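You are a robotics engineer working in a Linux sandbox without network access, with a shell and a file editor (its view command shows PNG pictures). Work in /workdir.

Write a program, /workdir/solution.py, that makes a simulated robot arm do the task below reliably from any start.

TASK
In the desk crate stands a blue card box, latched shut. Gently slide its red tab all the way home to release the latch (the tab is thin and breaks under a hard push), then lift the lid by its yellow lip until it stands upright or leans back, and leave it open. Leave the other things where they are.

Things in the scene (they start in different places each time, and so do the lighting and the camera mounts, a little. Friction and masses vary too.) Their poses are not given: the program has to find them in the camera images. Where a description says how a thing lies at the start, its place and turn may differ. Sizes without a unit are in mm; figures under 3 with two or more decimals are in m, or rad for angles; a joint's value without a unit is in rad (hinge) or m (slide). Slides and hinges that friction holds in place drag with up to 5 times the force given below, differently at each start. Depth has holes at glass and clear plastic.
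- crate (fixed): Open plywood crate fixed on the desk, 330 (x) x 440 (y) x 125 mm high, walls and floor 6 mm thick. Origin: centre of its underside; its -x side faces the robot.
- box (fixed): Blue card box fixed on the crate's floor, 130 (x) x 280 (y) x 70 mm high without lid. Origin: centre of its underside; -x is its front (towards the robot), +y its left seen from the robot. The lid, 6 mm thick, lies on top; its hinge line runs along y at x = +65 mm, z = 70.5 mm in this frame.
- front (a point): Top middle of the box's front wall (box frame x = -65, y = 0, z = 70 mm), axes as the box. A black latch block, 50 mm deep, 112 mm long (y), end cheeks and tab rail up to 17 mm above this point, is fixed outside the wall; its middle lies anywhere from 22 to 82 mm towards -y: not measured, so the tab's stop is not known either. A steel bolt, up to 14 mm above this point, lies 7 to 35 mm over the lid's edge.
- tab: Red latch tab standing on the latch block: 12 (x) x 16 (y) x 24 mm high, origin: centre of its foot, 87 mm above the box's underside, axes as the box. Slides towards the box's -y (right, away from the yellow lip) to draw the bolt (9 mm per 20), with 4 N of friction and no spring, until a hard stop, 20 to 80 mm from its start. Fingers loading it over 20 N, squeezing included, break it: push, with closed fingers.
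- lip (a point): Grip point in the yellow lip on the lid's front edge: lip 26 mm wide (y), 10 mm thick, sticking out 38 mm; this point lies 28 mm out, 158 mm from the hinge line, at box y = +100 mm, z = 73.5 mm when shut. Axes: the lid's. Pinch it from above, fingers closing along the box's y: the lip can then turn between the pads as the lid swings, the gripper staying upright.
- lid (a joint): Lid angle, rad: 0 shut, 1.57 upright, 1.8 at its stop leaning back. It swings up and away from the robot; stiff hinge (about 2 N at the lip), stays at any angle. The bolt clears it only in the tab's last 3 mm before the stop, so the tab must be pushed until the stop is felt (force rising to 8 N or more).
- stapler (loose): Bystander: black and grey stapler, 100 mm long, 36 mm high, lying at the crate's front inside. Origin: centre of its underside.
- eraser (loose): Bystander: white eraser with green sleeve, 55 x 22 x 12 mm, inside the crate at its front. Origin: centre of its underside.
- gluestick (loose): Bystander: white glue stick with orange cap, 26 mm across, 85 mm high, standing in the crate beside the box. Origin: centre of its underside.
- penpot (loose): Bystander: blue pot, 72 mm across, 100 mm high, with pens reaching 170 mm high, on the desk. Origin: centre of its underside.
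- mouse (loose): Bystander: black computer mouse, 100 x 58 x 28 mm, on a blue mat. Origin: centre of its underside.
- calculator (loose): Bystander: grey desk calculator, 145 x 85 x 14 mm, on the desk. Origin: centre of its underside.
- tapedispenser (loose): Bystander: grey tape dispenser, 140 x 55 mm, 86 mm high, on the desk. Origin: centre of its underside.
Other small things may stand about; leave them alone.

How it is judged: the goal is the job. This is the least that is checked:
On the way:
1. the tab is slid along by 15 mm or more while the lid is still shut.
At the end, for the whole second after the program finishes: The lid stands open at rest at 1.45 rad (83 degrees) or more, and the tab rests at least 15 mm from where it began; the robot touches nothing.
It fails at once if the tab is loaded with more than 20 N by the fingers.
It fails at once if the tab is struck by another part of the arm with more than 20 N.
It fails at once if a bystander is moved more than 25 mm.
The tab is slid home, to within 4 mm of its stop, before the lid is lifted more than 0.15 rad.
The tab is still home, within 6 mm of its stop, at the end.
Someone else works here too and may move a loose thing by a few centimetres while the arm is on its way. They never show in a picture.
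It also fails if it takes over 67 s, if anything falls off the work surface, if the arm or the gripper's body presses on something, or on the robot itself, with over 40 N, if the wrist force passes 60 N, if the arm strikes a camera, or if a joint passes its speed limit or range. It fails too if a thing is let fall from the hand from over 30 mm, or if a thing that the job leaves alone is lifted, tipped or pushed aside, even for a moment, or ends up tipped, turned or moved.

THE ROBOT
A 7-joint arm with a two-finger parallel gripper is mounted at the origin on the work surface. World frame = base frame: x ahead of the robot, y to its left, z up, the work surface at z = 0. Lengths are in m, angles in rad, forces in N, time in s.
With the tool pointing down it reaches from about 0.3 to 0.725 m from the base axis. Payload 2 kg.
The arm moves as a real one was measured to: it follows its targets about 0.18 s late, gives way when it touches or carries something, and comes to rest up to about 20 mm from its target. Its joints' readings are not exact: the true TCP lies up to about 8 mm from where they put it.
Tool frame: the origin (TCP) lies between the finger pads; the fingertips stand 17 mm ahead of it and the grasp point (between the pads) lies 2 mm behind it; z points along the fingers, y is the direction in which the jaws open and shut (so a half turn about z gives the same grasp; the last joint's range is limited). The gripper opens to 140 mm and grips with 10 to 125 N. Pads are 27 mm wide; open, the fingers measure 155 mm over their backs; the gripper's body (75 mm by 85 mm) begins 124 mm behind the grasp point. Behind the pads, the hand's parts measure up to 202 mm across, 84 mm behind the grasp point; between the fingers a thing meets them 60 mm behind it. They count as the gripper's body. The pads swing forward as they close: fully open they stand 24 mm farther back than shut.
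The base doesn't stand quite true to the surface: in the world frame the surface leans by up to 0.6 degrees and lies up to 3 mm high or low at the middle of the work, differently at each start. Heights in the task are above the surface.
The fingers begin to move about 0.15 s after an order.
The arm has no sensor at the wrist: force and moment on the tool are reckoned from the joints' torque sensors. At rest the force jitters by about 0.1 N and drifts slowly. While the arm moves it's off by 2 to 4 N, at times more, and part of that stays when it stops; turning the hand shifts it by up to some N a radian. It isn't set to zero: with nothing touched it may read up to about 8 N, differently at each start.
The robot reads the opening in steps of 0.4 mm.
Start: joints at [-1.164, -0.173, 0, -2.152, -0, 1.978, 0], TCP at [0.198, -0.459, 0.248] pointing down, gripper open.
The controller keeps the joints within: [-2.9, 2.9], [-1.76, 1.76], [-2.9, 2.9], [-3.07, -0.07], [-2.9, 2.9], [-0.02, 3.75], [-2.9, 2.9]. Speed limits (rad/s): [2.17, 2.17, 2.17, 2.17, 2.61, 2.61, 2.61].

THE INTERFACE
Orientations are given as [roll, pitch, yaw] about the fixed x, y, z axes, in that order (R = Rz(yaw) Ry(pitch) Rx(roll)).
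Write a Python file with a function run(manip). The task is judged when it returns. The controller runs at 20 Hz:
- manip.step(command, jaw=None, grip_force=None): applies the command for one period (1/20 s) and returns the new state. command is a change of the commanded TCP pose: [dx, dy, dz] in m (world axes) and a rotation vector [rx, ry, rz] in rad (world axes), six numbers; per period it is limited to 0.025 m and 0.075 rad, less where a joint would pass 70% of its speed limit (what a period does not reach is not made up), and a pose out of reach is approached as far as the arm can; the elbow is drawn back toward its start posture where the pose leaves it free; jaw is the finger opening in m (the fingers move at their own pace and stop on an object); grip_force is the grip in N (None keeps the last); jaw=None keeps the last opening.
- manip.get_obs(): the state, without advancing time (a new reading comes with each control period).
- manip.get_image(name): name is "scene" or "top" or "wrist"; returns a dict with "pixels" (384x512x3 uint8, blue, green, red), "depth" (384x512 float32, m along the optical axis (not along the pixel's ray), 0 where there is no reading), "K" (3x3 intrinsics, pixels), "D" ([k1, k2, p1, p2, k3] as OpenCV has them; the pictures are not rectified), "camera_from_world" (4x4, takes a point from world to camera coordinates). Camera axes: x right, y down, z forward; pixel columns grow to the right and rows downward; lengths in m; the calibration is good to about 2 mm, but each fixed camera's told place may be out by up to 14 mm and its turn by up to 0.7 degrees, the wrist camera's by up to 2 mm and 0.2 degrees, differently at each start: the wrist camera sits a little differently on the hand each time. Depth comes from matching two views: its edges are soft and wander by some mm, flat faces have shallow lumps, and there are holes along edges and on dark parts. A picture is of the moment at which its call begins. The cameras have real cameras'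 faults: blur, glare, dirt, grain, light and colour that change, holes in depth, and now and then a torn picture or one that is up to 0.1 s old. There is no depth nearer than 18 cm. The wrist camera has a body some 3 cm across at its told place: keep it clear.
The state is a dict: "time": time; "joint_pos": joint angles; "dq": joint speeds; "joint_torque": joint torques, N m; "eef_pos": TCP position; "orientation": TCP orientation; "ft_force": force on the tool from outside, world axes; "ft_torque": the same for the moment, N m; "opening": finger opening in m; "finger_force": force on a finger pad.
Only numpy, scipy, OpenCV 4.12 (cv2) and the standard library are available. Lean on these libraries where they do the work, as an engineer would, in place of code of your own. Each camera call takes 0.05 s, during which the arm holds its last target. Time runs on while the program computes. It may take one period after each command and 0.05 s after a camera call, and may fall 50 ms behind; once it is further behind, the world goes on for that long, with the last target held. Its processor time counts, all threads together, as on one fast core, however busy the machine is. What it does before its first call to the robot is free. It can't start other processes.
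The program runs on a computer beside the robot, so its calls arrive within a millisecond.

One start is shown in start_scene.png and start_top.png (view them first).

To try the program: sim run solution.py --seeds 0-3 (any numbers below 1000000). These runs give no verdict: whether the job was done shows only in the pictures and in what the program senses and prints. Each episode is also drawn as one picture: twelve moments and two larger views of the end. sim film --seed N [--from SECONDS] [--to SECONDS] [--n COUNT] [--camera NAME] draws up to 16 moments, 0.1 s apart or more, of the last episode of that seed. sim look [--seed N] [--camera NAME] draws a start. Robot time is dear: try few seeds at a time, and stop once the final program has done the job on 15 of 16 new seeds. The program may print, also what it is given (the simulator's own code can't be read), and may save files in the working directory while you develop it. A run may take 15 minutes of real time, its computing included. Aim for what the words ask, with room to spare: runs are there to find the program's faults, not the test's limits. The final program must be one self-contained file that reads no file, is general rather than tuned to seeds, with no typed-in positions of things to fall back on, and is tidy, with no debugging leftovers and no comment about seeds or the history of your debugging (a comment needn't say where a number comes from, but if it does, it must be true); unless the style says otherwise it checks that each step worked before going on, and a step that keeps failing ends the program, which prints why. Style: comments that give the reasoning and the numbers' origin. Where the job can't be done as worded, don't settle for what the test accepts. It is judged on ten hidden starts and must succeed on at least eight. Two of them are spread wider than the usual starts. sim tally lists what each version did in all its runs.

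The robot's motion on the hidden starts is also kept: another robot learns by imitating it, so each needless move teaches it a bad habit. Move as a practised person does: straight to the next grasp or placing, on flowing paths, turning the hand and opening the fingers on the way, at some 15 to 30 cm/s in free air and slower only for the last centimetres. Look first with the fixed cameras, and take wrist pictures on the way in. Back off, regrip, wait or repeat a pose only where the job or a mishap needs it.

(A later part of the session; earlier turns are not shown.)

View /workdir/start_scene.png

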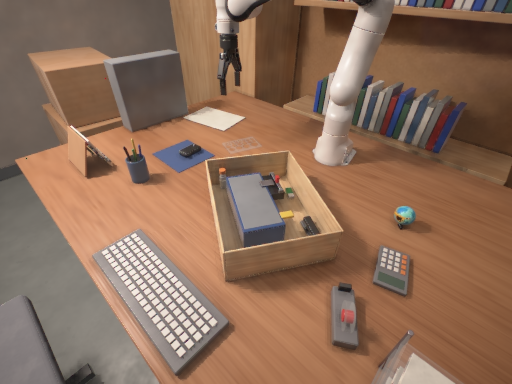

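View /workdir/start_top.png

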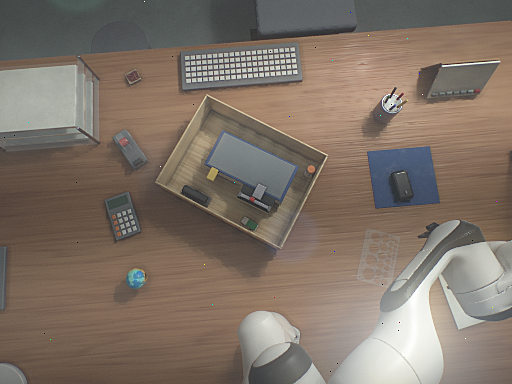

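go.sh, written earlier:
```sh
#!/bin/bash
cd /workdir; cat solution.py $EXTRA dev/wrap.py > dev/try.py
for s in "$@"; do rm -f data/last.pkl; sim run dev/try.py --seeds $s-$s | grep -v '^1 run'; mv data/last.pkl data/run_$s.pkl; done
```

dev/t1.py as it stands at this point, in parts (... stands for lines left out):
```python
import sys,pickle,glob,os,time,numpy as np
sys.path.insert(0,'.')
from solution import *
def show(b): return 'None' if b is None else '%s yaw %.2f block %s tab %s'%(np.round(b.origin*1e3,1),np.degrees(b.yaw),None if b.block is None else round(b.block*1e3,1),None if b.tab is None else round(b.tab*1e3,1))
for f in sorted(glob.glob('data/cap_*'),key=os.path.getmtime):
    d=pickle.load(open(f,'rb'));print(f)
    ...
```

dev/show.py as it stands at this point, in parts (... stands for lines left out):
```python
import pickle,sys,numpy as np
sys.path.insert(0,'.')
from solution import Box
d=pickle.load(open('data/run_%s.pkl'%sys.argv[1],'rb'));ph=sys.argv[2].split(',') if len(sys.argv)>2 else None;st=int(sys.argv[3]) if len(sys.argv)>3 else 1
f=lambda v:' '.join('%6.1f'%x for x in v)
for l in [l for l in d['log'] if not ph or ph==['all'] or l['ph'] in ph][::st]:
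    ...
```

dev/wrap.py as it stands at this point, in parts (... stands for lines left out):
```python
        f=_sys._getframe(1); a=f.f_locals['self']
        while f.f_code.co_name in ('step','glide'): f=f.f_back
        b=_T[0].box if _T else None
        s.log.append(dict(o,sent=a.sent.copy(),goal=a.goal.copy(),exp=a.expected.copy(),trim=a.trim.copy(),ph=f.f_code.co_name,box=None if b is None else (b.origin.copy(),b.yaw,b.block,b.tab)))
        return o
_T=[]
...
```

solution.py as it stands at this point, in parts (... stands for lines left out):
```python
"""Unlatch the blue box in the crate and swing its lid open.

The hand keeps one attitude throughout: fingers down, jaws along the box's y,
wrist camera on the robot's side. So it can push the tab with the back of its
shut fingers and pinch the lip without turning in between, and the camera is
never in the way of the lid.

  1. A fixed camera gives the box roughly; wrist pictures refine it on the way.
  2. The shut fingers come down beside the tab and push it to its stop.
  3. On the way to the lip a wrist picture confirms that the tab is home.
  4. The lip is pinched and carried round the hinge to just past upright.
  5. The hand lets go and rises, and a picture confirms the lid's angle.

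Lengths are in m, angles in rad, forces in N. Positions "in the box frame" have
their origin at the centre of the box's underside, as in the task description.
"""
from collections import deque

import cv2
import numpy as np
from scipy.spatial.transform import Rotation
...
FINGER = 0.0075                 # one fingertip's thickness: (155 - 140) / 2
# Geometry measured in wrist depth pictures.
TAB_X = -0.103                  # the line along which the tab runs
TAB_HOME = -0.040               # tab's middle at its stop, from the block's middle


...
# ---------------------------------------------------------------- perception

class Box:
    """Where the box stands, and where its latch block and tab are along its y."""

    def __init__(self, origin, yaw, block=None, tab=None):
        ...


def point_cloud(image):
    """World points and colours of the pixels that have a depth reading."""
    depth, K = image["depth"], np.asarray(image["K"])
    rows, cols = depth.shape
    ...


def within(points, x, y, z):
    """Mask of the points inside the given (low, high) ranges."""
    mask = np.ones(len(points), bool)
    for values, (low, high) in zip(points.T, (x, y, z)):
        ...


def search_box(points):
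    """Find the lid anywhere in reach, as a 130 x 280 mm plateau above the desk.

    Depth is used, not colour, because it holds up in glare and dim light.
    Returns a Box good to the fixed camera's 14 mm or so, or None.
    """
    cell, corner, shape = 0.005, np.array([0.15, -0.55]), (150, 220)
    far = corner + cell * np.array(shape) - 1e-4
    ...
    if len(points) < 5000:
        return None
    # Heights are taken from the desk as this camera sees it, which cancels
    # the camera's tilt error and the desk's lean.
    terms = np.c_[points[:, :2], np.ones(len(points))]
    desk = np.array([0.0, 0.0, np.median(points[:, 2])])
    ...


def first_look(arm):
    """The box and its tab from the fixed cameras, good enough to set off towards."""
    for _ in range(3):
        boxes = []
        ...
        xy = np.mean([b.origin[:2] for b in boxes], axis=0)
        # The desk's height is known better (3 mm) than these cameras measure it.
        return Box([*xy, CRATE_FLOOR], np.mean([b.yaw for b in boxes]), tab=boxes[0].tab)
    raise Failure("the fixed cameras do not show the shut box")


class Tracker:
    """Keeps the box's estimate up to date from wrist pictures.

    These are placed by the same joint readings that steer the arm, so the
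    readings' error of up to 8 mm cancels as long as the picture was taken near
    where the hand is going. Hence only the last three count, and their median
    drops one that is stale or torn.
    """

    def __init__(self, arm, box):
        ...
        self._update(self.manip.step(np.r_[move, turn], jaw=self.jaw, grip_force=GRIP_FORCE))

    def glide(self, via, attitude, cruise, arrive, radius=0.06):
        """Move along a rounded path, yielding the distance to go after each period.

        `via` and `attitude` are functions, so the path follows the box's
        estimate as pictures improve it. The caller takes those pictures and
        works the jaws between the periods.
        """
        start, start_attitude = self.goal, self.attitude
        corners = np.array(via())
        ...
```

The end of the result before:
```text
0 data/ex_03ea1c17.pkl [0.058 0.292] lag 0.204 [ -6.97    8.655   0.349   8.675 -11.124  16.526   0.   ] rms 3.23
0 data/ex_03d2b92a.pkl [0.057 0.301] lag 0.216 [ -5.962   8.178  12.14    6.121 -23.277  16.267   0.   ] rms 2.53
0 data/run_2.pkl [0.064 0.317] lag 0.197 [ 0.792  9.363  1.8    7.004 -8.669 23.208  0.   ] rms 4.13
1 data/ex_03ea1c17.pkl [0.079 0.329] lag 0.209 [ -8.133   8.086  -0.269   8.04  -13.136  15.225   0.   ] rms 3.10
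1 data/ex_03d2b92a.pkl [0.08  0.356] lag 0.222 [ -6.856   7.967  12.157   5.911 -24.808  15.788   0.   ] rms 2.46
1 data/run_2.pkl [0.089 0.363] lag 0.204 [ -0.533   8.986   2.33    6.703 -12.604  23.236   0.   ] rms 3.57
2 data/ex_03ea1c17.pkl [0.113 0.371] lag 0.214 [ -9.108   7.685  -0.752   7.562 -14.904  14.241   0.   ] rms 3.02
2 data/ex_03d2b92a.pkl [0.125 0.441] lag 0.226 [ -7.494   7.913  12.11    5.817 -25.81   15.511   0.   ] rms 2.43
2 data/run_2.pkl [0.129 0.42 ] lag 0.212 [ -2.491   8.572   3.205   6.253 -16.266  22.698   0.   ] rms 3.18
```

```bash
cd /workdir; cat > solution.py <<'E'
"""Unlatch the blue box in the crate and swing its lid open.

The hand keeps one attitude throughout: fingers down, jaws along the box's y,
wrist camera on the robot's side. So it can push the tab with the back of its
shut fingers and pinch the lip without turning in between, and the camera is
never in the way of the lid.

  1. The fixed cameras give the box roughly; wrist pictures refine it on the way.
  2. The shut fingers come down beside the tab and push it until its stop is felt.
  3. On the way to the lip, wrist pictures confirm that the tab is home.
  4. The lip is pinched and carried round the hinge to just past upright.
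  5. The hand lets go and rises, and a picture confirms the lid's angle.

The fingertips stay over the box and its latch and never go lower than 60 mm
above the desk, so the loose things are out of reach wherever they are moved to.

Lengths are in m, angles in rad, forces in N. The box frame has its origin at
the centre of the box's underside, as in the task description.
"""
from collections import deque

import cv2
import numpy as np
from scipy.spatial.transform import Rotation

DT = 0.05                       # control period
UP = np.array([0.0, 0.0, 1.0])

# Geometry from the task description (box frame).
CRATE_FLOOR = 0.006
HALF_DEPTH, HALF_WIDTH = 0.065, 0.140
HINGE_X, HINGE_Z = 0.065, 0.0705
LID_THICKNESS = 0.006
LID_TOP = HINGE_Z + LID_THICKNESS
LIP_Y, LIP_WIDTH, LIP_RADIUS = 0.100, 0.026, 0.158
LIP_RISE = 0.003                # the grip point lies this far above the hinge line
BLOCK_FRONT, BLOCK_LENGTH = -0.115, 0.112
TAB_FOOT, TAB_TOP, TAB_LENGTH = 0.087, 0.111, 0.016
TAB_TRAVEL = 0.080              # the longest way to the stop
TIP = 0.017                     # fingertips ahead of the TCP
FINGER = 0.0075                 # one fingertip's thickness: (155 - 140) / 2 mm

# Geometry measured in wrist depth pictures and from the arm's readings.
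TAB_X = -0.103                  # the line along which the tab runs
TAB_HOME = -0.040               # the tab's middle at its stop, from the block's middle
HAND_LENGTH = 0.334             # wrist to TCP

# Pushing the tab.
PUSH_HEIGHT = TAB_FOOT + 0.009 + TIP    # fingertips 9 mm over the rail, 15 mm down the tab
TOUCH = TAB_LENGTH / 2 + FINGER         # TCP to the tab's middle when they touch
RUN_UP = 0.012                  # gap to the tab on the way down: camera plus tracking error, twice
STOP_FORCE = 9.0                # the stop counts as felt from 8 N
MAX_TAB_FORCE = 15.0            # the arm's lag adds 2 to 3 N, and the tab breaks at 20 N

# Lifting the lid.
LIP_OPENING = 0.056             # 15 mm of room on each side of the lip
GRIP_FORCE = 25.0               # holds the hinge's worst 10 N, yet lets the lip turn
MAX_LID_FORCE = 24.0            # well over hinge and pad friction together: the bolt is holding
OPEN_ANGLE = 1.66               # past upright, with the lip 22 mm short of the lid's stop
OPEN_ENOUGH = 1.52              # 1.45 plus the error of the angle seen in a picture
EASY_REACH = 0.70               # 25 mm inside the arm's reach with the tool upright

ACCELERATION = 0.7              # m/s2: cruising speed within 0.4 s
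ATTEMPTS = 4
LAST_START = 48.0               # an attempt takes about 13 s of the 67 s allowed


class Mishap(Exception):
    """A step did not work; the message says why."""


# ---------------------------------------------------------------- perception

class Box:
    """Where the box stands, and where its latch block and tab are along its y."""

    def __init__(self, origin, yaw, block=None, tab=None):
        self.origin, self.yaw = np.array(origin, float), yaw
        self.block, self.tab = block, tab

    @property
    def axes(self):
        c, s = np.cos(self.yaw), np.sin(self.yaw)
        return np.array([[c, -s, 0.0], [s, c, 0.0], [0.0, 0.0, 1.0]])

    def to_world(self, points):
        return np.asarray(points) @ self.axes.T + self.origin

    def to_local(self, points):
        return (points - self.origin) @ self.axes

    def lip(self, angle):
        """The lip's grip point in the world, with the lid at `angle`."""
        c, s = np.cos(angle), np.sin(angle)
        return self.to_world([HINGE_X - LIP_RADIUS * c + LIP_RISE * s, LIP_Y,
                              HINGE_Z + LIP_RADIUS * s + LIP_RISE * c])

    def about_hinge(self, points):
        """Distance from the hinge line and angle about it, 0 along the shut lid."""
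        local = self.to_local(points)
        forward, up = HINGE_X - local[..., 0], local[..., 2] - HINGE_Z
        return np.hypot(forward, up), np.arctan2(up, forward)


def point_cloud(image):
    """World points and colours of the pixels that have a depth reading."""
    depth = image["depth"]
    rows, cols = depth.shape
    # Lens distortion is smooth, so undistorting every fourth ray is enough.
    u, v = np.meshgrid(np.arange(1.5, cols, 4), np.arange(1.5, rows, 4))
    rays = cv2.undistortPoints(np.dstack([u, v]).reshape(-1, 1, 2),
                               np.asarray(image["K"]), np.asarray(image["D"]))
    rays = cv2.resize(rays.reshape(*u.shape, 2).astype(np.float32), (cols, rows))
    valid = depth > 0
    z = depth[valid][:, None]
    pose = np.linalg.inv(image["camera_from_world"]).astype(np.float32)
    points = np.hstack([rays[valid] * z, z]) @ pose[:3, :3].T + pose[:3, 3]
    return points, image["pixels"][valid]


def within(points, x, y, z):
    """Mask of the points inside the given (low, high) ranges."""
    mask = np.ones(len(points), bool)
    for values, (low, high) in zip(points.T, (x, y, z)):
        mask &= (values > low) & (values < high)
    return mask


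def search_box(points):
    """Find the lid anywhere in reach, as a 130 x 280 mm plateau above the desk.

    Depth is used, not colour, because it holds up in glare and dim light.
    Returns a Box as good as the camera's mounting, or None.
    """
    cell, corner, shape = 0.005, np.array([0.15, -0.55]), (150, 220)
    far = corner + cell * np.array(shape) - 1e-4
    points = points[within(points, (corner[0], far[0]), (corner[1], far[1]), (-0.05, 0.15))]
    if len(points) < 5000:
        return None
    # Heights are taken from the desk as this camera sees it, which cancels
    # the camera's tilt error and the desk's lean.
    terms = np.c_[points[:, :2], np.ones(len(points))]
    desk = np.array([0.0, 0.0, np.median(points[:, 2])])
    for band in (0.02, 0.01, 0.005):
        on_desk = np.flatnonzero(abs(points[:, 2] - terms @ desk) < band)[::5]
        desk = np.linalg.lstsq(terms[on_desk], points[on_desk, 2], rcond=None)[0]
    at_lid = abs(points[:, 2] - terms @ desk - CRATE_FLOOR - LID_TOP) < 0.014
    plateau = np.zeros(shape, np.float32)
    plateau[tuple(((points[at_lid, :2] - corner) / cell).astype(int).T)] = 1

    # Template: +1 on the lid, -1 in a 20 mm band round it, except where the
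    # latch block may be. The front faces the robot, so half a turn is enough.
    gx, gy = np.mgrid[-36:37, -36:37] * cell
    best_score, best = 0.0, None
    for yaw in np.radians(np.arange(-80, 81, 2.5)):
        x, y = gx * np.cos(yaw) + gy * np.sin(yaw), gy * np.cos(yaw) - gx * np.sin(yaw)
        outside = np.maximum(abs(x) - HALF_DEPTH, abs(y) - HALF_WIDTH)
        template = np.clip(-outside / 0.003, -1, 1) * (outside < 0.02)
        template[(x < -HALF_DEPTH) & (y < 0.04)] = 0
        scores = cv2.filter2D(plateau, -1, template.astype(np.float32),
                              borderType=cv2.BORDER_CONSTANT)
        index = np.unravel_index(scores.argmax(), shape)
        if scores[index] > best_score:
            xy = corner + (np.array(index) + 0.5) * cell
            best_score = scores[index]
            best = Box([*xy, desk @ [*xy, 1] + CRATE_FLOOR], yaw)
    # Clear views score 0.75 to 0.95 of the lid's area.
    return best if best_score * cell ** 2 > 0.55 * 4 * HALF_DEPTH * HALF_WIDTH else None


def first_look(arm):
    """The box and its tab from the fixed cameras, good enough to set off towards."""
    for _ in range(ATTEMPTS):
        boxes = []
        for camera in ("top", "scene"):
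            points, colours = point_cloud(arm.picture(camera))
            box = search_box(points)
            if box is None:
                continue
            # The tab is only a few pixels here: take the reddest spot over the rail.
            local = box.to_local(points)
            rail = within(local, (TAB_X - 0.015, TAB_X + 0.02), (-0.125, 0.03), (0.065, 0.13))
            if rail.sum() >= 20:
                redness = colours[rail, 2].astype(float) - colours[rail, :2].max(axis=1)
                box.tab = np.median(local[rail, 1][np.argsort(redness)[-7:]])
                boxes.append(box)
        if boxes:
            # The cameras' mounting errors are independent, so their mean is the better
            # guess; where they plainly disagree, the view from above is trusted.
            boxes = [box for box in boxes if abs(box.yaw - boxes[0].yaw) < 0.15
                     and np.linalg.norm((box.origin - boxes[0].origin)[:2]) < 0.06]
            xy = np.mean([box.origin[:2] for box in boxes], axis=0)
            # The desk's height is known better (3 mm) than these cameras measure it.
            return Box([*xy, CRATE_FLOOR], np.mean([box.yaw for box in boxes]), tab=boxes[0].tab)
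    raise Mishap("the fixed cameras do not show the shut box")


def find_span(values, length, tolerance):
    """Middle of the densest run of values, or None unless it is about `length` long."""
    if len(values) < 40:        # the tab's top, the smallest part, gives over 100 points
        return None
    values = np.sort(values)
    counts = np.searchsorted(values, values + length) - np.arange(len(values))
    start = values[counts.argmax()]
    # The margin lets both ends of the run settle on the real edges.
    run = values[(values > start - 0.005) & (values < start + length + 0.005)]
    low, high = np.percentile(run, [2, 98])
    return (low + high) / 2 if abs((high - low) / 0.96 - length) < tolerance else None


def front_line(local):
    """Shift in x and slope of the box's front from points at lid height, or None.

    The foremost point in each 5 mm strip across the front lies either on the
    lid's edge or on the block's front; the strips vote for the common shift.
    """
    strips = np.floor(local[:, 1] / 0.005)
    numbers, counts = np.unique(strips, return_counts=True)
    numbers = numbers[counts >= 12]
    if len(numbers) < 20:
        return None
    y = (numbers + 0.5) * 0.005
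    front = np.array([np.percentile(local[strips == number, 0], 1) for number in numbers])
    shifts = front[:, None] - [-HALF_DEPTH, BLOCK_FRONT]
    trials = np.arange(-0.04, 0.04, 0.002)
    votes = np.clip(1 - abs(shifts.ravel() - trials[:, None]) / 0.008, 0, 1).sum(axis=1)
    misses = abs(shifts - trials[votes.argmax()])
    shifts = shifts[np.arange(len(y)), misses.argmin(axis=1)]
    use = misses.min(axis=1) < 0.008        # leaves out the lip's tip, 12 mm from the nearer line
    for band in (0.004, 0.0025, 0.0025):
        if use.sum() < 20:
            return None
        slope, shift = np.polyfit(y[use], shifts[use], 1)
        use = abs(shifts - shift - slope * y) < band
    return shift, slope


def fit_box(points, guess):
    """Refine the shut box from wrist points; `guess` may be some 30 mm out.

    Returns None if the box is not clearly seen. The block and the tab are left
    None where only they are hidden.
    """
    points = points[within(guess.to_local(points), (-0.15, 0.05), (-0.175, 0.175), (0.04, 0.14))]
    box = Box(guess.origin, guess.yaw)

    # Height, from the middle of the lid.
    local = box.to_local(points)
    lid = local[within(local, (-0.055, 0.045), (-0.12, 0.12), (0.055, 0.1)), 2]
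    if len(lid) < 200:
        return None
    box.origin[2] += np.median(lid) - LID_TOP

    # x and yaw, from the front. This band of heights holds lid, lip, block and rail.
    level = points[abs(points[:, 2] - box.origin[2] - LID_TOP - 0.002) < 0.013]
    line = front_line(box.to_local(level))
    if line is None:
        return None
    box.origin = box.to_world([line[0], 0, 0])
    box.yaw -= np.arctan(line[1])

    # Along y: the lip, the block, and the tab, the only thing standing over the rail.
    local = box.to_local(points)
    on_lip = within(local, (-0.098, -0.074), (0.05, 0.15), (0.064, 0.09))
    lip = find_span(local[on_lip, 1], LIP_WIDTH, 0.007)
    shift = 0.0 if lip is None else lip - LIP_Y
    local[:, 1] -= shift
    on_block = within(local, (BLOCK_FRONT, TAB_X + 0.008), (-0.146, 0.045), (0.066, TAB_TOP + 0.006))
    on_tab = within(local, (TAB_X - 0.009, TAB_X + 0.009), (-0.14, 0.035), (0.099, TAB_TOP + 0.006))
    block = find_span(local[on_block, 1], BLOCK_LENGTH, 0.007)
    tab = find_span(local[on_tab, 1], TAB_LENGTH, 0.006)
    if lip is not None:
        box.block, box.tab = block, tab
    elif block is not None and guess.block is not None:
        # Close over the latch the lip is out of view, and the block stands in for it.
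        shift = block - guess.block
        box.tab = None if tab is None else tab - shift
    else:
        return None
    box.origin = box.to_world([0, shift, 0])
    return box


class Tracker:
    """Keeps the box's estimate up to date from wrist pictures.

    These are placed by the same joint readings that steer the arm, so the
    readings' error of up to 8 mm cancels as long as the picture was taken near
    where the hand is going. Hence only the last three poses count, and their
    median drops one that is stale or torn.
    """

    def __init__(self, arm, box):
        self.arm, self.box = arm, box
        self.poses, self.blocks, self.tabs = deque(maxlen=3), [], []

    def _cloud(self):
        """The wrist camera's points, less those on the fingers, and its place."""
        state = self.arm.state
        image = self.arm.picture("wrist")
        points = point_cloud(image)[0]
        tool_axes = Rotation.from_euler("xyz", state["orientation"]).as_matrix()
        side = state["opening"] / 2 + 0.02
        on_fingers = within((points - state["eef_pos"]) @ tool_axes,
                            (-0.03, 0.03), (-side, side), (-1, TIP + 0.004))
        return points[~on_fingers], np.linalg.inv(image["camera_from_world"])[:3, 3]

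    def look(self):
        fit = fit_box(self._cloud()[0], self.box)
        if fit is None:
            return
        self.poses.append([*fit.origin, fit.yaw])
        pose = np.median(self.poses, axis=0)
        self.box.origin, self.box.yaw = pose[:3], pose[3]
        if fit.block is not None:
            self.blocks.append(fit.block)
            self.box.block = np.median(self.blocks)
        if fit.tab is not None:
            self.tabs.append(fit.tab)
            self.box.tab = np.median(self.tabs)

    def tab_short(self):
        """Whether pictures since the push show the tab short of its stop.

        They measure it to 1 or 2 mm, and the bolt clears in the last 3 mm."""
        return len(self.tabs) >= 2 and self.box.block is not None \
            and self.box.tab - self.box.block - TAB_HOME > 0.004

    def lid_angle(self):
        """The lid's angle from a wrist picture, or None if it does not show."""
        points, camera = self._cloud()
        radius, angle = self.box.about_hinge(points)
        # Nothing but the lid enters this sector 100 mm from the hinge.
        on_lid = (abs(radius - 0.1) < 0.022) & (angle > -0.05) & (angle < 1.95) \
            & (abs(self.box.to_local(points)[:, 1]) < HALF_WIDTH - 0.02)
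        if on_lid.sum() < 150:
            return None
        seen = np.median(angle[on_lid])
        # The inner face runs through the hinge line, the outer one does not.
        outer_face = seen < self.box.about_hinge(camera)[1]
        return seen - outer_face * LID_THICKNESS / 0.1


# -------------------------------------------------------------------- motion

def smoothstep(s):
    s = np.clip(s, 0.0, 1.0)
    return s * s * (3 - 2 * s)


def limited(vector, length):
    return vector * min(1.0, length / max(np.linalg.norm(vector), 1e-12))


def rounded(corners, radius):
    """A polyline along `corners` with each inner corner replaced by a curve."""
    s = np.linspace(0, 1, 12)[:, None]
    pieces = [corners[:1]]
    for before, corner, after in zip(corners, corners[1:], corners[2:]):
        enter = corner + limited((before - corner) * 0.5, radius)
        leave = corner + limited((after - corner) * 0.5, radius)
        pieces.append((1 - s) ** 2 * enter + 2 * s * (1 - s) * corner + s ** 2 * leave)
    return np.vstack(pieces + [corners[-1:]])


class Arm:
    """Makes the TCP follow a goal despite the arm's lag and friction.

    Joint friction leaves the arm 5 to 10 mm off its target. The reading is
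    compared with a frictionless model of the arm given the same commands, and
    the difference is taken off the command as a trim.
    """

    def __init__(self, manip):
        self.manip = manip
        self.state = manip.get_obs()
        self.goal = self.sent = self.model = self.position
        self.attitude = self.sent_attitude = Rotation.from_euler("xyz", self.state["orientation"])
        self.trim, self.model_step = np.zeros(3), np.zeros(3)
        self.in_transit = deque([self.sent] * 3, maxlen=3)
        self.forces = deque([self.state["ft_force"]], maxlen=12)
        self.track = deque([self.position] * 5, maxlen=5)
        self.unloading = 0
        self.jaw = None

    @property
    def time(self):
        return self.state["time"]

    @property
    def position(self):
        return np.array(self.state["eef_pos"])

    def velocity(self):
        return (self.track[-1] - self.track[0]) / (DT * (len(self.track) - 1))

    def force(self, periods=3):
        """Mean of the latest readings; one alone jitters by about 1 N when moving."""
        return np.mean(list(self.forces)[-periods:], axis=0)

    def bumped(self):
        """Whether a pad feels something, or the force has jumped by more than motion explains."""
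        return self.state["finger_force"] > 1.5 or np.linalg.norm(self.force(2) - self.force(12)) > 8

    def _update(self, state):
        for _ in range(round((state["time"] - self.time) / DT)):
            # Shaped on logged moves: two periods' delay, then a slightly
            # underdamped second-order response, 0.18 s of lag in all.
            self.in_transit.append(self.sent)
            self.model_step = 0.55 * self.model_step + 0.17 * (self.in_transit[0] - self.model)
            self.model = self.model + self.model_step
            self.forces.append(state["ft_force"])
            self.track.append(np.array(state["eef_pos"]))
        self.state = state

    def picture(self, camera):
        image = self.manip.get_image(camera)
        self._update(self.manip.get_obs())
        return image

    def step(self, free=True):
        """Command the goal for one period. In contact (`free` false) the trim
        is left alone: there it would only wind up force."""
        if self.unloading:
            self.unloading -= 1
            self.trim = self.trim * 0.5
        elif free:
            self.trim = limited(self.trim + 0.3 * (self.model - self.position - self.trim), 0.03)
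        # Kept inside the controller's limits per period, so that nothing is lost.
        move = limited(self.goal + self.trim - self.sent, 0.024)
        turn = limited((self.attitude * self.sent_attitude.inv()).as_rotvec(), 0.07)
        self.sent = self.sent + move
        self.sent_attitude = Rotation.from_rotvec(turn) * self.sent_attitude
        self._update(self.manip.step(np.r_[move, turn], jaw=self.jaw, grip_force=GRIP_FORCE))

    def unload(self):
        """Go on from where the hand really is, easing off what it presses with.

        The arm is a spring of about 0.5 N/mm, so in contact its command stands
        some 20 mm beyond the hand."""
        self.goal = self.position
        self.trim = self.sent - self.goal
        self.unloading = 7      # until the lagging arm has followed

    def glide(self, via, attitude, cruise, radius=0.05):
        """Move along a rounded path, yielding the distance to go after each period.

        `via` and `attitude` are functions, so that the path follows the box's
        estimate as pictures improve it. The caller takes those pictures and
        works the jaws between the periods.
        """
        start, start_attitude = self.goal, self.attitude
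        corners = np.array(via())
        share, speed, then = 0.0, 0.0, self.time - DT
        while share < 1:
            dt, then = min(self.time - then, 2 * DT), self.time
            corners += 0.35 * (np.array(via()) - corners)       # ease into corrections
            path = rounded(np.vstack([start, corners]), radius)
            along = np.r_[0, np.cumsum(np.linalg.norm(np.diff(path, axis=0), axis=1))]
            length = max(along[-1], 1e-6)
            # Slowing in proportion to the distance left, down to 25 mm/s, keeps
            # the underdamped arm from overshooting.
            speed = min(cruise, speed + ACCELERATION * dt, 0.025 + 2.6 * (1 - share) * length)
            share = min(1.0, share + speed * dt / length)
            turn = (attitude() * start_attitude.inv()).as_rotvec() * smoothstep(share / 0.8)
            self.goal = np.array([np.interp(share * length, along, axis) for axis in path.T])
            self.attitude = Rotation.from_rotvec(turn) * start_attitude
            self.step()
            yield (1 - share) * length


def hand_attitude(box, angle=0.0):
    """Jaws along the box's y and fingers down, for the lid at `angle`.

    Where the open lid's lip is too far away for that, the fingers lean outwards
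    as the lid rises, just enough to keep the wrist within reach."""
    for lean in np.arange(0.0, 0.5, 0.02):
        wrist = box.lip(OPEN_ANGLE) - box.axes[:, 0] * HAND_LENGTH * np.sin(lean)
        if np.linalg.norm(wrist[:2]) < EASY_REACH:
            break
    return Rotation.from_euler("xyz", [np.pi, -lean * smoothstep(angle / OPEN_ANGLE), box.yaw])


# ------------------------------------------------------------------ the task

def reach_tab(arm, tracker):
    """Bring the shut fingers down over the rail, on the tab's +y side."""
    box = tracker.box

    def via():
        goal = box.to_world([TAB_X, box.tab + TOUCH + RUN_UP, PUSH_HEIGHT])
        # 90 mm higher the fingertips clear the crate's wall and even the pens.
        return [goal + 0.09 * UP, goal]

    arm.jaw = 0.0
    for count, to_go in enumerate(arm.glide(via, lambda: hand_attitude(box), cruise=0.27)):
        # The box comes into the wrist camera's view about 200 mm before the goal.
        if 0.008 < to_go < 0.2 and count % 3 == 0:
            tracker.look()
        # In the last 20 mm the fingertips come down to the tab's height.
        if to_go < 0.02 and (len(tracker.poses) < 2 or not tracker.tabs):
            raise Mishap("the wrist camera does not show the tab")
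        if to_go < 0.04 and arm.bumped():
            raise Mishap("the fingers met something on the way down to the tab")


def push_tab(arm, tracker):
    """Slide the tab until its stop is felt: the hand stalls and the force rises."""
    box = tracker.box
    along = box.axes[:, 1]
    zero = arm.force(10)
    start = box.tab
    stop = None if box.block is None else box.block + TAB_HOME
    tracker.tabs.clear()        # the tab is about to move
    drags, speed, touching = [], 0.0, False
    deadline = arm.time + 9.0   # the longest push at the slowest speed takes 6 s
    while arm.time < deadline:
        tab = box.to_local(arm.position)[1] - TOUCH
        box.tab = min(start, tab)
        # The pad's reading is half the load on the shut fingers, and far steadier
        # than the force from the joints, which is kept in case the pad is missed.
        load = max(2 * arm.state["finger_force"], (arm.force() - zero) @ along)
        touching = touching or arm.state["finger_force"] > 0.5 or tab < start - 0.003
        stalled = -arm.velocity() @ along < 0.005
        if touching and not stalled:
            drags.append(load)
        # The picture only says where to expect the stop; so a stall far from
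        # there is taken for friction, and one near it for the stop.
        to_go = 0.0 if stop is None else tab - stop
        felt = stalled and to_go < 0.006 and load > max(STOP_FORCE, np.median(drags or [0]) + 4)
        if felt or load > MAX_TAB_FORCE:
            if to_go > 0.006:
                raise Mishap("the tab sticks %.0f mm before its stop" % (1000 * to_go))
            return
        if to_go < -0.012 or tab < start - TAB_TRAVEL - 0.012:
            raise Mishap("the fingers slid past the tab's stop without feeling it")

        # 45 mm/s along the rail, 20 mm/s onto the stop, where the force then
        # builds at about 10 N/s.
        speed = min(speed + 0.01, np.clip(2.0 * (to_go - 0.004), 0.02, 0.045))
        arm.goal = arm.goal - along * speed * DT
        if touching:
            # Sideways and in height the finger drags on the tab, so only
            # errors beyond 3 mm are steered against.
            error = arm.goal - arm.position
            error -= along * (error @ along)
            arm.trim = arm.trim + 0.15 * (error - limited(error, 0.003))
        arm.step(free=not touching)
    raise Mishap("the tab's stop was not felt in time")


def reach_lip(arm, tracker, angle, from_tab):
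    """Bring the open fingers down on either side of the lip."""
    box = tracker.box
    start = arm.position
    # Backing straight away from the tab cannot drag it off its stop.
    first = [start + box.axes @ [0, 0.04, 0.01]] if from_tab else []

    def via():
        # 2 mm high and 1 mm outwards keeps the pads' corners, which the lid's
        # edge sweeps past, 8 mm from it.
        goal = box.lip(angle) + box.axes @ [-0.001, 0, 0.002]
        return first + [goal + 0.055 * UP, goal]

    arm.unload()
    for count, to_go in enumerate(arm.glide(via, lambda: hand_attitude(box, angle), cruise=0.22)):
        # Opening moves a finger 28 mm towards the tab, so that waits until there is room.
        if from_tab and np.linalg.norm(arm.position - start) < 0.03:
            continue
        arm.jaw = LIP_OPENING
        if angle == 0 and to_go > 0.006 and count % 3 == 0:
            tracker.look()
        if from_tab and tracker.tab_short():
            raise Mishap("the tab is not home")
        if to_go < 0.04 and arm.bumped():
            raise Mishap("the fingers met something on the way down to the lip")


def pinch_lip(arm):
    """Close on the lip. Returns the force reading from just before the touch."""
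    # The jaws take 0.25 s to get there, in which the last few mm are made up.
    for _ in range(12):
        if np.linalg.norm(arm.position - arm.goal) < 0.004:
            break
        arm.step()
    arm.jaw = 0.0
    zero = arm.force(8)
    for _ in range(20):
        arm.step(free=arm.state["finger_force"] == 0)
        if holding_lip(arm):
            return zero
    raise Mishap("the fingers did not close on the lip")


def holding_lip(arm):
    return arm.state["finger_force"] > 0.4 * GRIP_FORCE and abs(arm.state["opening"] - LIP_WIDTH) < 0.007


def swing_lid(arm, box, start, zero):
    """Carry the lip round the hinge from the angle `start`; returns the angle reached."""
    offset = arm.goal - box.lip(start)
    skew = box.about_hinge(arm.position - offset)[1] - start
    led, rate, lost = start, 0.0, 0
    while True:
        angle = box.about_hinge(arm.position - offset)[1] - skew
        if angle > OPEN_ANGLE - 0.02:
            return angle
        force = arm.force() - zero
        lost = 0 if holding_lip(arm) else lost + 1
        if lost >= 3:
            raise Mishap("the lip slipped from the fingers")
        # Lag and the arm's give keep the lid up to 0.35 rad behind its lead.
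        if np.linalg.norm(force) > MAX_LID_FORCE or led - angle > 0.6:
            raise Mishap("the lid does not yield at %.2f rad" % angle)

        # The hinge decides the path: give way to any force across it, which
        # comes from the errors in the arm's readings.
        tangent = box.axes @ [np.sin(angle), 0, np.cos(angle)]
        arm.trim = arm.trim + 0.002 * DT * (force - tangent * (force @ tangent))
        # 0.9 rad/s is 14 cm/s at the lip; the end is approached as the real
        # angle, not the lead, gets there.
        rate = min(rate + 2.5 * DT, 0.9, 0.08 + 1.7 * (OPEN_ANGLE - angle))
        led += rate * DT
        arm.goal, arm.attitude = box.lip(led) + offset, hand_attitude(box, led)
        arm.step(free=False)


def withdraw(arm, at_lip):
    """Let go of the lip, if at it, and rise clear of everything."""
    arm.unload()
    if at_lip:
        arm.jaw = LIP_OPENING
        for _ in range(20):
            arm.step(free=False)
            if arm.state["opening"] > LIP_WIDTH + 0.005:
                break
    # The upright lip reaches 27 mm up between the fingers.
    goal = arm.goal + 0.06 * UP
    for _ in arm.glide(lambda: [goal], lambda: arm.attitude, cruise=0.2):
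        pass


def open_box(arm):
    """Work until the lid is seen open, going on after a mishap from where things stand."""
    tracker = Tracker(arm, first_look(arm))
    angle, latched, trouble = 0.0, True, None
    for _ in range(ATTEMPTS):
        at_lip = False
        try:
            if latched:
                reach_tab(arm, tracker)
                push_tab(arm, tracker)
            reach_lip(arm, tracker, angle, from_tab=latched)
            at_lip = True
            angle = swing_lid(arm, tracker.box, angle, pinch_lip(arm))
            trouble = None
        except Mishap as mishap:
            trouble = str(mishap)
        withdraw(arm, at_lip)

        seen = tracker.lid_angle()
        if seen is not None:
            angle = seen
        if angle > OPEN_ENOUGH:
            print("The lid stands open at %.2f rad (%s)."
                  % (angle, "by the hand's path" if seen is None else "seen"))
            return
        trouble = trouble or "the lid stands at only %.2f rad" % angle
        print("Mishap:", trouble)
        if arm.time > LAST_START:
            break
        # A lid that has not risen may still be bolted, so the tab is pushed again.
        latched = angle < 0.08
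        if latched:
            angle = 0.0
            tracker.tabs.clear()
            for _ in range(3):
                tracker.look()
    raise Mishap(trouble)


def run(manip):
    try:
        open_box(Arm(manip))
    except Mishap as mishap:
        print("Giving up:", mishap)
E
sed -i 's/exp=a.expected.copy()/exp=a.goal.copy()/' dev/wrap.py
cat > dev/t1.py <<'E'
import sys,pickle,glob,os,time,numpy as np
sys.path.insert(0,'.')
from solution import *
def show(b): return 'None' if b is None else '%s yaw %.2f block %s tab %s'%(np.round(b.origin*1e3,1),np.degrees(b.yaw),None if b.block is None else round(b.block*1e3,1),None if b.tab is None else round(b.tab*1e3,1))
class A:
    def __init__(s,ims): s.ims=ims
    def picture(s,n):
        if n=='wrist': return s.im
        return [i[2] for i in s.ims if i[0]==n][0]
for k in sys.argv[1:]:
    d=pickle.load(open('data/run_%s.pkl'%k,'rb'));a=A(d['ims']);b=first_look(a);print(k,show(b));T=Tracker(a,b)
    for n,o,im in d['ims']:
        if n!='wrist':continue
        a.im=im;a.state=o;t=time.process_time();f=fit_box(T._cloud()[0],T.box);t=time.process_time()-t;T.look()
        print('  %.2f'%o['time'],np.round(T.box.to_local(o['eef_pos'])*1e3),show(f),'%.3f'%t,T.lid_angle())
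E
OMP_NUM_THREADS=1 python3 dev/t1.py 2; dev/go.sh 21; python3 dev/show.py 21 all 2;  python3 dev/t1.py 21
```

```text
2 [495.  -12.5   6. ] yaw -26.25 block None tab -23.5
  1.93 [ -99. -189.  215.] None 0.019 0.02686847107460366
  2.13 [-107. -126.  209.] [490.9 -25.5   9.1] yaw -25.84 block -41.1 tab -25.9 0.018 -0.0015774447032660122
  2.33 [-109.  -76.  205.] [493.2 -24.1   9.8] yaw -25.87 block -41.4 tab -27.3 0.018 6.5585856911618e-05
  2.53 [-106.  -30.  196.] [494.8 -22.6  10.1] yaw -25.79 block -42.1 tab -28.4 0.018 -0.0011659821788141678
  8.23 [-104.  -19.  122.] [495.7 -21.2  10. ] yaw -25.74 block -41.1 tab -80.9 0.018 -0.006217261184400913
  8.43 [-100.   39.  130.] [497.8 -21.5   9.7] yaw -25.78 block -40.6 tab -80.3 0.017 -0.007468103360961549
  8.63 [-103.   86.  121.] [499.2 -21.4   9.9] yaw -25.87 block -39.0 tab -80.3 0.017 -0.003152238814342845
  13.08 [111. 103. 277.] None 0.016 1.6684141073702965
seed 21: ran (12.48 s, 0.28 s of it while the program computed)
  peaks (forces smoothed over 0.04 s; joint_speed as a share of its limit): {'wrist_N': 10.96, 'joint_speed': 0.28}
  printed:
    The lid stands open at 1.66 rad (seen).
seed 21 drawn, picture: /workdir/pics/film_11_21.png
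 0.43 reach_tab p -111.5 -683.8  239.8 | err   -0.0   -1.8    0.1 | trim    0.0    0.0   -0.0 | F   -3.9   -0.7   -0.6 | 140.2 0.0
 0.53 reach_tab p -111.5 -683.8  239.8 | err   -0.2  -19.2    1.1 | trim    0.0    0.5   -0.0 | F   -4.3   -1.0   -0.5 | 140.2 0.0
 0.63 reach_tab p -110.7 -681.4  238.8 | err    0.3  -36.0    1.2 | trim   -0.1    1.4   -0.0 | F   -3.6   -0.9   -0.7 | 117.9 0.0
 0.73 reach_tab p -109.0 -671.8  236.0 | err    1.6  -52.1   -0.1 | trim   -0.6    3.8    0.6 | F   -3.8   -1.6    0.4 | 92.6 0.0
 0.83 reach_tab p -106.0 -652.5  233.3 | err    4.3  -59.8   -1.3 | trim   -1.8    6.8    1.9 | F   -1.6   -0.5    0.0 | 67.7 0.0
 0.93 reach_tab p -102.0 -624.9  232.3 | err    8.0  -59.1   -0.8 | trim   -4.1    9.0    3.2 | F   -0.9    0.6    0.1 | 42.8 0.0
 1.03 reach_tab p  -99.1 -593.6  233.1 | err   10.5  -54.7    1.5 | trim   -7.4   10.1    3.7 | F   -2.3    1.6   -0.0 | 17.6 0.0
 1.13 reach_tab p  -98.8 -562.4  234.3 | err   10.5  -50.5    4.3 | trim  -10.8   10.2    3.2 | F   -1.6    0.7    0.6 | 0.0 0.0
 1.23 reach_tab p -101.6 -532.6  234.7 | err    7.3  -47.7    6.2 | trim  -13.3    9.8    2.2 | F   -3.2   -0.1   -0.4 | 0.0 0.0
 1.33 reach_tab p -105.7 -504.4  233.7 | err    2.8  -46.4    6.7 | trim  -14.3    9.2    1.0 | F   -2.8    2.0    1.0 | 0.0 0.0
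 1.43 reach_tab p -109.1 -477.2  231.5 | err   -0.9  -46.2    6.0 | trim  -14.2    8.5    0.1 | F   -2.7    0.3   -1.2 | 0.0 0.0
 1.53 reach_tab p -110.9 -450.2  228.7 | err   -3.1  -46.2    4.8 | trim  -13.5    7.8   -0.4 | F   -2.5    1.1   -0.2 | 0.0 0.0
 1.63 reach_tab p -111.6 -423.2  225.9 | err   -4.1  -46.1    3.5 | trim  -12.7    6.9   -0.6 | F   -2.8    0.8   -2.4 | 0.0 0.0
 1.73 reach_tab p -111.6 -396.3  223.6 | err   -4.4  -46.1    2.7 | trim  -11.7    6.0   -0.6 | F   -3.4    0.3   -0.7 | 0.0 0.0
 1.83 reach_tab p -111.3 -369.5  221.7 | err   -4.5  -46.3    2.4 | trim  -10.7    5.2   -0.5 | F   -1.8    2.0   -0.6 | 0.0 0.0
 1.93 reach_tab p -111.1 -342.9  220.3 | err   -4.7  -46.6    2.5 | trim   -9.6    4.4   -0.4 | F   -2.5    1.3   -1.9 | 0.0 0.0
 2.03 reach_tab p -111.5 -316.4  219.0 | err   -5.4  -47.1    2.7 | trim   -8.3    3.8   -0.5 | F   -2.5    0.1   -0.4 | 0.0 0.0
 2.13 reach_tab p -113.7 -290.6  217.5 | err   -8.0  -48.2    2.7 | trim   -6.5    3.4   -0.5 | F   -3.9    0.9   -1.1 | 0.0 0.0
 2.23 reach_tab p -117.2 -265.6  215.8 | err  -11.8  -50.3    2.5 | trim   -3.4    3.6   -0.4 | F   -3.3    0.3   -0.5 | 0.0 0.0
 2.33 reach_tab p -118.1 -241.1  214.5 | err  -13.1  -52.7    2.8 | trim    0.5    4.5   -0.3 | F   -3.8    0.1    0.0 | 0.0 0.0
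 2.43 reach_tab p -116.2 -216.0  213.9 | err  -11.6  -54.5    3.7 | trim    3.8    6.1   -0.5 | F   -3.2    0.6   -0.3 | 0.0 0.0
 2.53 reach_tab p -112.8 -189.7  213.3 | err   -8.5  -55.1    4.6 | trim    6.0    7.9   -1.1 | F   -2.3    0.9   -0.1 | 0.0 0.0
 2.68 reach_tab p -108.5 -148.6  210.8 | err   -4.7  -54.5    4.4 | trim    7.4    9.4   -1.8 | F   -2.9    1.9   -0.0 | 0.0 0.0
 2.83 reach_tab p -107.5  -94.4  202.4 | err   -3.8  -49.7    7.6 | trim    8.6    9.4   -1.9 | F   -2.2   -0.0    0.2 | 0.0 0.0
 2.93 reach_tab p -105.9  -68.2  199.7 | err   -2.9  -36.7   21.4 | trim    9.2    9.1   -1.8 | F   -1.3    0.9    1.1 | 0.0 0.0
 3.08 reach_tab p -103.7  -36.9  187.4 | err   -0.5   -6.9   35.3 | trim    9.0    9.1   -2.2 | F   -4.1    3.8    1.2 | 0.0 0.0
 3.23 reach_tab p -100.9  -25.4  163.5 | err    2.6    6.1   28.7 | trim    8.4    8.7   -2.6 | F   -1.2    3.9    2.2 | 0.0 0.0
 3.33 reach_tab p  -99.4  -23.4  148.1 | err    3.9    8.2   20.8 | trim    7.0    7.4   -3.2 | F   -3.1    1.7   -0.9 | 0.0 0.0
 3.48 reach_tab p  -99.3  -25.6  129.4 | err    4.1    6.6   10.6 | trim    5.1    5.0   -3.4 | F   -3.6    2.5   -0.9 | 0.0 0.0
 3.58 reach_tab p  -99.8  -26.6  121.5 | err    3.4    5.3    6.5 | trim    3.9    3.2   -3.0 | F   -4.1    1.6   -0.8 | 0.0 0.0
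 3.68 reach_tab p -100.9  -27.8  116.3 | err    2.2    4.0    3.3 | trim    3.1    1.8   -2.7 | F   -2.6    1.7   -1.2 | 0.0 0.0
 3.78 push_tab  p -102.2  -29.0  113.3 | err    0.9    4.3    0.3 | trim    2.9    0.9   -2.5 | F   -4.3    0.8    1.1 | 0.0 0.0
 3.88 push_tab  p -103.1  -30.1  111.9 | err    0.0    6.7   -1.1 | trim    2.9    0.4   -2.4 | F   -2.4    0.8   -0.9 | 0.0 0.0
 3.98 push_tab  p -103.1  -31.8  111.1 | err   -0.0    9.5   -1.8 | trim    2.9   -0.2   -2.2 | F   -3.5    1.7    0.9 | 0.0 0.0
 4.08 push_tab  p -102.5  -34.8  110.3 | err    0.6   11.0   -2.7 | trim    2.8   -0.9   -1.6 | F   -4.5    3.2    0.1 | 0.0 0.0
 4.18 push_tab  p -101.7  -38.9  109.2 | err    1.4   11.4   -3.8 | trim    2.4   -1.6   -0.5 | F   -2.9    1.2   -0.5 | 0.0 0.0
 4.28 push_tab  p -101.1  -43.6  108.6 | err    1.9   10.9   -4.4 | trim    1.8   -2.4    0.8 | F   -3.9    0.9   -0.4 | 0.0 0.0
 4.38 push_tab  p -101.2  -45.7  108.7 | err    1.9   12.3   -4.3 | trim    1.4   -2.8    1.7 | F   -2.1    6.2   -1.7 | -0.0 2.0
 4.48 push_tab  p -101.2  -46.4  108.7 | err    1.8   14.7   -4.3 | trim    1.2   -2.8    2.2 | F   -1.9    5.6   -3.0 | -0.0 2.0
 4.58 push_tab  p -101.3  -48.5  108.8 | err    1.8   15.5   -4.2 | trim    1.0   -2.8    2.6 | F   -3.3    5.7   -3.6 | -0.0 2.1
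 4.68 push_tab  p -101.4  -51.6  108.8 | err    1.7   14.8   -4.2 | trim    0.8   -2.8    3.0 | F   -4.2    6.7   -4.9 | -0.0 2.1
 4.78 push_tab  p -101.5  -54.7  108.8 | err    1.6   13.6   -4.2 | trim    0.6   -2.8    3.5 | F   -2.5    7.1   -5.7 | -0.0 2.0
 4.88 push_tab  p -101.6  -57.4  108.9 | err    1.5   13.0   -4.1 | trim    0.5   -2.8    3.9 | F   -0.8    6.8   -5.2 | -0.0 2.0
 4.98 push_tab  p -101.6  -59.4  109.1 | err    1.4   13.0   -3.8 | trim    0.3   -2.8    4.2 | F   -3.1    6.7   -3.9 | -0.0 2.0
 5.08 push_tab  p -101.8  -61.0  109.7 | err    1.3   13.4   -3.3 | trim    0.2   -2.8    4.5 | F   -1.8    5.4   -4.0 | -0.0 2.0
 5.18 push_tab  p -102.0  -62.5  110.3 | err    1.1   13.8   -2.7 | trim    0.2   -2.8    4.6 | F   -1.8    5.3   -3.2 | -0.0 2.0
 5.28 push_tab  p -102.1  -64.2  110.8 | err    1.0   14.1   -2.2 | trim    0.2   -2.8    4.6 | F   -3.1    6.7   -3.1 | -0.0 2.0
 5.38 push_tab  p -102.2  -64.8  110.8 | err    0.9   15.5   -2.1 | trim    0.2   -2.8    4.6 | F   -2.6    5.5   -3.6 | -0.0 2.4
 5.48 push_tab  p -102.2  -65.0  110.9 | err    0.9   17.4   -2.0 | trim    0.2   -2.8    4.6 | F   -3.3    8.3   -4.3 | -0.0 3.4
 5.58 push_tab  p -102.2  -65.1  111.0 | err    0.9   19.3   -2.0 | trim    0.2   -2.8    4.6 | F   -3.2    9.7   -4.3 | -0.0 3.8
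 5.68 push_tab  p -102.2  -65.1  111.0 | err    0.9   21.2   -2.0 | trim    0.2   -2.8    4.6 | F   -3.7   10.7   -5.6 | -0.0 4.2
 5.78 push_tab  p -102.2  -65.2  111.0 | err    0.9   23.1   -2.0 | trim    0.2   -2.8    4.6 | F   -3.3   11.1   -5.9 | -0.0 4.6
 5.88 reach_lip p -102.2  -65.1  111.0 | err   -0.0   -5.0   -1.3 | trim   -0.2   -6.5    1.7 | F   -3.4   10.0   -5.4 | -0.0 4.4
 5.98 reach_lip p -102.5  -64.4  111.1 | err   -0.3  -16.2   -4.2 | trim   -0.0   -1.6    0.4 | F   -3.2    0.8   -0.4 | -0.0 0.6
 6.08 reach_lip p -103.6  -61.6  111.6 | err   -1.8  -32.2   -7.4 | trim   -0.0   -0.4    0.1 | F   -1.9   -0.5   -1.3 | -0.0 0.0
 6.18 reach_lip p -104.3  -51.0  114.9 | err   -3.5  -43.4   -7.0 | trim    0.5   -0.6    0.8 | F   -3.6   -0.8   -1.8 | 0.0 0.0
 6.28 reach_lip p -103.7  -32.0  120.0 | err   -4.1  -46.3   -3.9 | trim    1.4    1.3    0.6 | F   -3.3    0.4   -2.4 | -0.0 0.0
 6.43 reach_lip p -102.7    1.4  126.6 | err   -5.3  -45.5    0.1 | trim    2.0    3.1   -1.0 | F   -4.7    1.7   -0.0 | -0.0 0.0
 6.58 reach_lip p -100.5   34.7  129.4 | err   -5.3  -44.6    4.0 | trim    2.9    3.6   -2.2 | F   -2.9    2.0   -0.2 | 22.3 0.0
 6.68 reach_lip p  -98.9   56.3  128.7 | err   -4.5  -38.0   11.1 | trim    3.7    4.0   -2.8 | F   -3.5    1.6    2.1 | 47.2 0.0
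 6.83 reach_lip p  -97.0   86.4  121.0 | err   -2.5  -13.3   21.4 | trim    4.0    4.5   -3.1 | F   -3.4    3.0   -0.6 | 56.0 0.0
 6.98 reach_lip p -100.5   98.0  103.9 | err   -4.8   -1.2   16.1 | trim    4.7    4.9   -2.5 | F   -2.4    4.1   -0.4 | 56.0 0.0
 7.08 reach_lip p -101.1   98.9   92.3 | err   -6.3   -0.7    9.7 | trim    6.5    6.0   -1.3 | F   -1.4    1.4    0.4 | 56.0 0.0
 7.23 reach_lip p  -97.1   95.0   81.1 | err   -2.9   -3.3    4.3 | trim    7.5    6.7    0.0 | F   -3.8    1.7   -0.5 | 56.0 0.0
 7.33 pinch_lip p  -94.7   95.9   77.5 | err   -0.6   -3.0    2.0 | trim    7.5    7.0    0.7 | F   -2.0    0.8   -1.4 | 56.0 0.0
 7.43 pinch_lip p  -93.6   97.7   75.6 | err    0.5   -1.2    0.1 | trim    7.2    7.1    0.7 | F   -1.5    0.9   -0.5 | 56.0 0.0
 7.53 pinch_lip p  -93.3   99.2   75.1 | err    0.8    0.3   -0.4 | trim    7.1    6.9    0.5 | F   -2.1   -1.0    1.0 | 46.1 0.0
 7.63 pinch_lip p  -93.0   96.2   75.3 | err    1.1   -2.7   -0.2 | trim    7.0    6.7    0.4 | F  -10.3    2.3    4.6 | 24.5 27.4
 7.73 swing_lid p  -93.1   96.6   75.5 | err    0.9   -2.3   -3.0 | trim    6.4    6.4    0.4 | F   -5.1   -2.0    4.7 | 24.5 27.3
 7.83 swing_lid p  -93.1   96.7   75.5 | err    0.5   -2.2   -9.8 | trim    5.7    5.9    0.4 | F   -4.9   -1.2    3.2 | 24.5 27.1
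 7.93 swing_lid p  -93.0   96.7   75.7 | err   -0.6   -2.2  -20.5 | trim    5.1    5.3    0.4 | F   -5.4   -0.6   -1.2 | 24.5 26.8
 8.03 swing_lid p  -92.9   96.7   75.9 | err   -3.3   -2.1  -34.0 | trim    4.5    4.8    0.4 | F   -5.6   -0.5   -6.5 | 24.5 26.4
 8.13 swing_lid p  -92.7   96.8   78.1 | err   -7.1   -2.1  -45.5 | trim    3.9    4.4    0.4 | F   -8.2   -1.1   -7.7 | 24.5 26.2
 8.23 swing_lid p  -92.1   96.7   85.0 | err  -11.6   -2.1  -51.8 | trim    3.0    3.9    0.4 | F   -6.0   -1.3   -8.9 | 24.5 25.9
 8.33 swing_lid p  -90.4   96.6   96.5 | err  -16.3   -2.2  -53.0 | trim    2.2    3.5    0.5 | F   -8.0   -0.5   -9.0 | 24.5 25.9
 8.43 swing_lid p  -87.2   96.5  111.0 | err  -20.6   -2.4  -50.6 | trim    1.4    3.0    0.6 | F   -6.5    0.1   -7.4 | 24.5 25.9
 8.53 swing_lid p  -82.4   96.3  126.1 | err  -24.3   -2.6  -46.9 | trim    0.9    2.6    0.8 | F   -7.7    0.2   -5.6 | 24.5 25.9
 8.63 swing_lid p  -76.2   96.0  140.4 | err  -27.6   -2.9  -43.1 | trim    0.4    2.1    1.0 | F   -8.1   -0.1   -6.3 | 24.5 25.9
 8.73 swing_lid p  -69.1   95.7  153.3 | err  -30.9   -3.2  -39.9 | trim   -0.1    1.7    1.2 | F  -11.1   -0.0   -7.1 | 24.5 25.8
 8.83 swing_lid p  -61.1   95.3  165.4 | err  -34.2   -3.5  -36.5 | trim   -0.5    1.3    1.4 | F   -7.5   -0.3   -6.8 | 24.5 25.8
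 8.93 swing_lid p  -51.4   94.9  177.4 | err  -36.6   -4.0  -32.1 | trim   -0.7    0.9    1.6 | F   -6.4    1.3   -7.0 | 24.5 25.6
 9.03 swing_lid p  -40.9   94.5  188.3 | err  -38.6   -4.4  -27.7 | trim   -0.6    0.8    1.5 | F   -7.4    2.9   -7.3 | 24.5 25.6
 9.13 swing_lid p  -30.5   94.1  197.2 | err  -41.4   -4.7  -24.2 | trim   -0.5    1.0    1.3 | F   -8.1    1.7   -6.0 | 24.5 25.7
 9.23 swing_lid p  -20.2   93.8  204.6 | err  -44.7   -5.1  -21.0 | trim   -0.3    1.0    1.1 | F   -7.9    1.2   -4.3 | 24.5 25.8
 9.33 swing_lid p   -9.5   93.4  211.1 | err  -47.9   -5.4  -17.4 | trim   -0.3    1.0    1.0 | F   -9.0   -0.3   -3.1 | 24.5 25.9
 9.43 swing_lid p    2.1   93.0  216.9 | err  -50.4   -5.9  -13.2 | trim   -0.4    0.7    1.2 | F  -10.7    0.6   -1.6 | 24.5 26.0
 9.53 swing_lid p   14.8   92.5  222.0 | err  -51.7   -6.3   -8.5 | trim   -0.6    0.5    1.8 | F  -11.1    0.2   -0.9 | 24.5 26.2
 9.63 swing_lid p   28.5   92.0  226.2 | err  -50.1   -6.8   -3.6 | trim   -0.8    0.2    2.4 | F   -9.7   -0.9    0.3 | 24.5 26.3
 9.73 swing_lid p   42.2   91.6  229.2 | err  -45.9   -7.3    0.6 | trim   -0.9   -0.2    3.0 | F  -10.6    0.7    1.0 | 24.5 26.4
 9.83 swing_lid p   55.0   91.1  230.9 | err  -40.3   -7.8    3.5 | trim   -1.0   -0.5    3.6 | F   -8.0   -1.1    2.5 | 24.5 26.5
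 9.93 swing_lid p   65.9   90.8  231.5 | err  -34.4   -8.1    5.2 | trim   -1.0   -0.9    4.2 | F   -8.6   -0.9    2.4 | 24.5 26.6
10.03 swing_lid p   74.6   90.5  231.5 | err  -29.0   -8.4    6.0 | trim   -1.0   -1.4    4.8 | F  -10.0   -0.3    4.8 | 24.5 26.6
10.13 withdraw  p   81.0   90.3  231.1 | err    2.9   -0.1   -0.2 | trim   12.8    3.5   -0.5 | F   -9.2   -2.9    4.0 | 24.5 26.6
10.23 withdraw  p   84.2   90.2  230.8 | err    6.1   -0.2   -0.5 | trim    3.2    0.9   -0.1 | F   -7.9   -0.2    1.9 | 24.5 26.6
10.33 withdraw  p   85.5   91.3  230.2 | err    7.4    0.9   -2.9 | trim    0.8    0.2   -0.0 | F   -1.8    1.2   -2.4 | 46.8 0.0
10.43 withdraw  p   85.7   92.0  229.0 | err    7.6    1.6  -12.8 | trim    0.2    0.1   -0.0 | F   -2.2    0.6   -1.0 | 56.0 0.0
10.53 withdraw  p   85.3   92.5  230.3 | err    7.2    2.1  -25.3 | trim   -1.7   -0.4    1.5 | F   -1.4    0.5   -1.2 | 56.0 0.0
10.63 withdraw  p   85.5   93.5  236.6 | err    7.4    3.1  -30.1 | trim   -4.7   -1.5    3.4 | F   -2.1    1.1   -0.8 | 56.0 0.0
10.73 withdraw  p   84.8   93.8  248.0 | err    6.7    3.4  -26.9 | trim   -7.2   -2.8    5.6 | F   -2.5    2.6   -0.8 | 56.0 0.0
10.83 withdraw  p   81.8   92.5  262.1 | err    3.7    2.1  -19.2 | trim   -8.5   -3.5    7.3 | F   -3.4    0.6   -1.2 | 56.0 0.0
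10.93 withdraw  p   78.7   90.9  275.4 | err    0.6    0.5  -10.7 | trim   -8.5   -3.6    7.6 | F   -4.2    2.8    0.1 | 56.0 0.0
11.03 withdraw  p   76.6   89.7  285.4 | err   -1.4   -0.7   -4.3 | trim   -8.0   -3.3    6.8 | F   -4.5    0.2    1.5 | 56.0 0.0
11.13 withdraw  p   76.0   89.2  291.1 | err   -2.1   -1.1   -0.2 | trim   -7.5   -3.0    5.7 | F   -3.2    1.4    0.9 | 56.0 0.0
21 [562.5 130.    6. ] yaw -22.50 block None tab -61.7
  2.53 [-113. -190.  213.] None 0.091 0.05121629758351512
  2.73 [-110. -123.  205.] [558.  121.4  11. ] yaw -20.91 block -40.4 tab -57.4 0.079 0.00017580804713859116
  2.93 [-107.  -69.  200.] [560.1 122.9  11.3] yaw -21.10 block -40.9 tab -59.1 0.079 -0.0013532079543753794
  3.13 [-103.  -32.  180.] [561.4 123.7  11.5] yaw -21.06 block -40.9 tab -59.8 0.066 -0.002765347894815341
  3.33 [-100.  -25.  148.] [561.4 124.   11.2] yaw -21.17 block -40.7 tab -59.3 0.079 -0.005722561336368448
  6.28 [-104.  -32.  120.] [561.  124.4  11.2] yaw -21.11 block -39.9 tab -79.3 0.078 -0.004976371375134819
  6.48 [-102.   12.  128.] [562.8 124.6  12.8] yaw -21.23 block -41.8 tab -80.0 0.066 0.005303772755877373
  6.68 [-100.   56.  127.] [568.4 136.   12.5] yaw -21.12 block -51.8 tab -91.6 0.077 -0.005387090803067256
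  6.88 [-99.  92. 116.] [565.4 124.7  12.4] yaw -21.12 block -38.5 tab -79.6 0.077 -0.005338841319637404
  7.08 [-101.   95.   92.] [566.4 128.3  12.3] yaw -20.79 block None tab None 0.065 -0.005570226120059481
  11.13 [ 76.  89. 291.] None 0.060 1.6562190907350685
```

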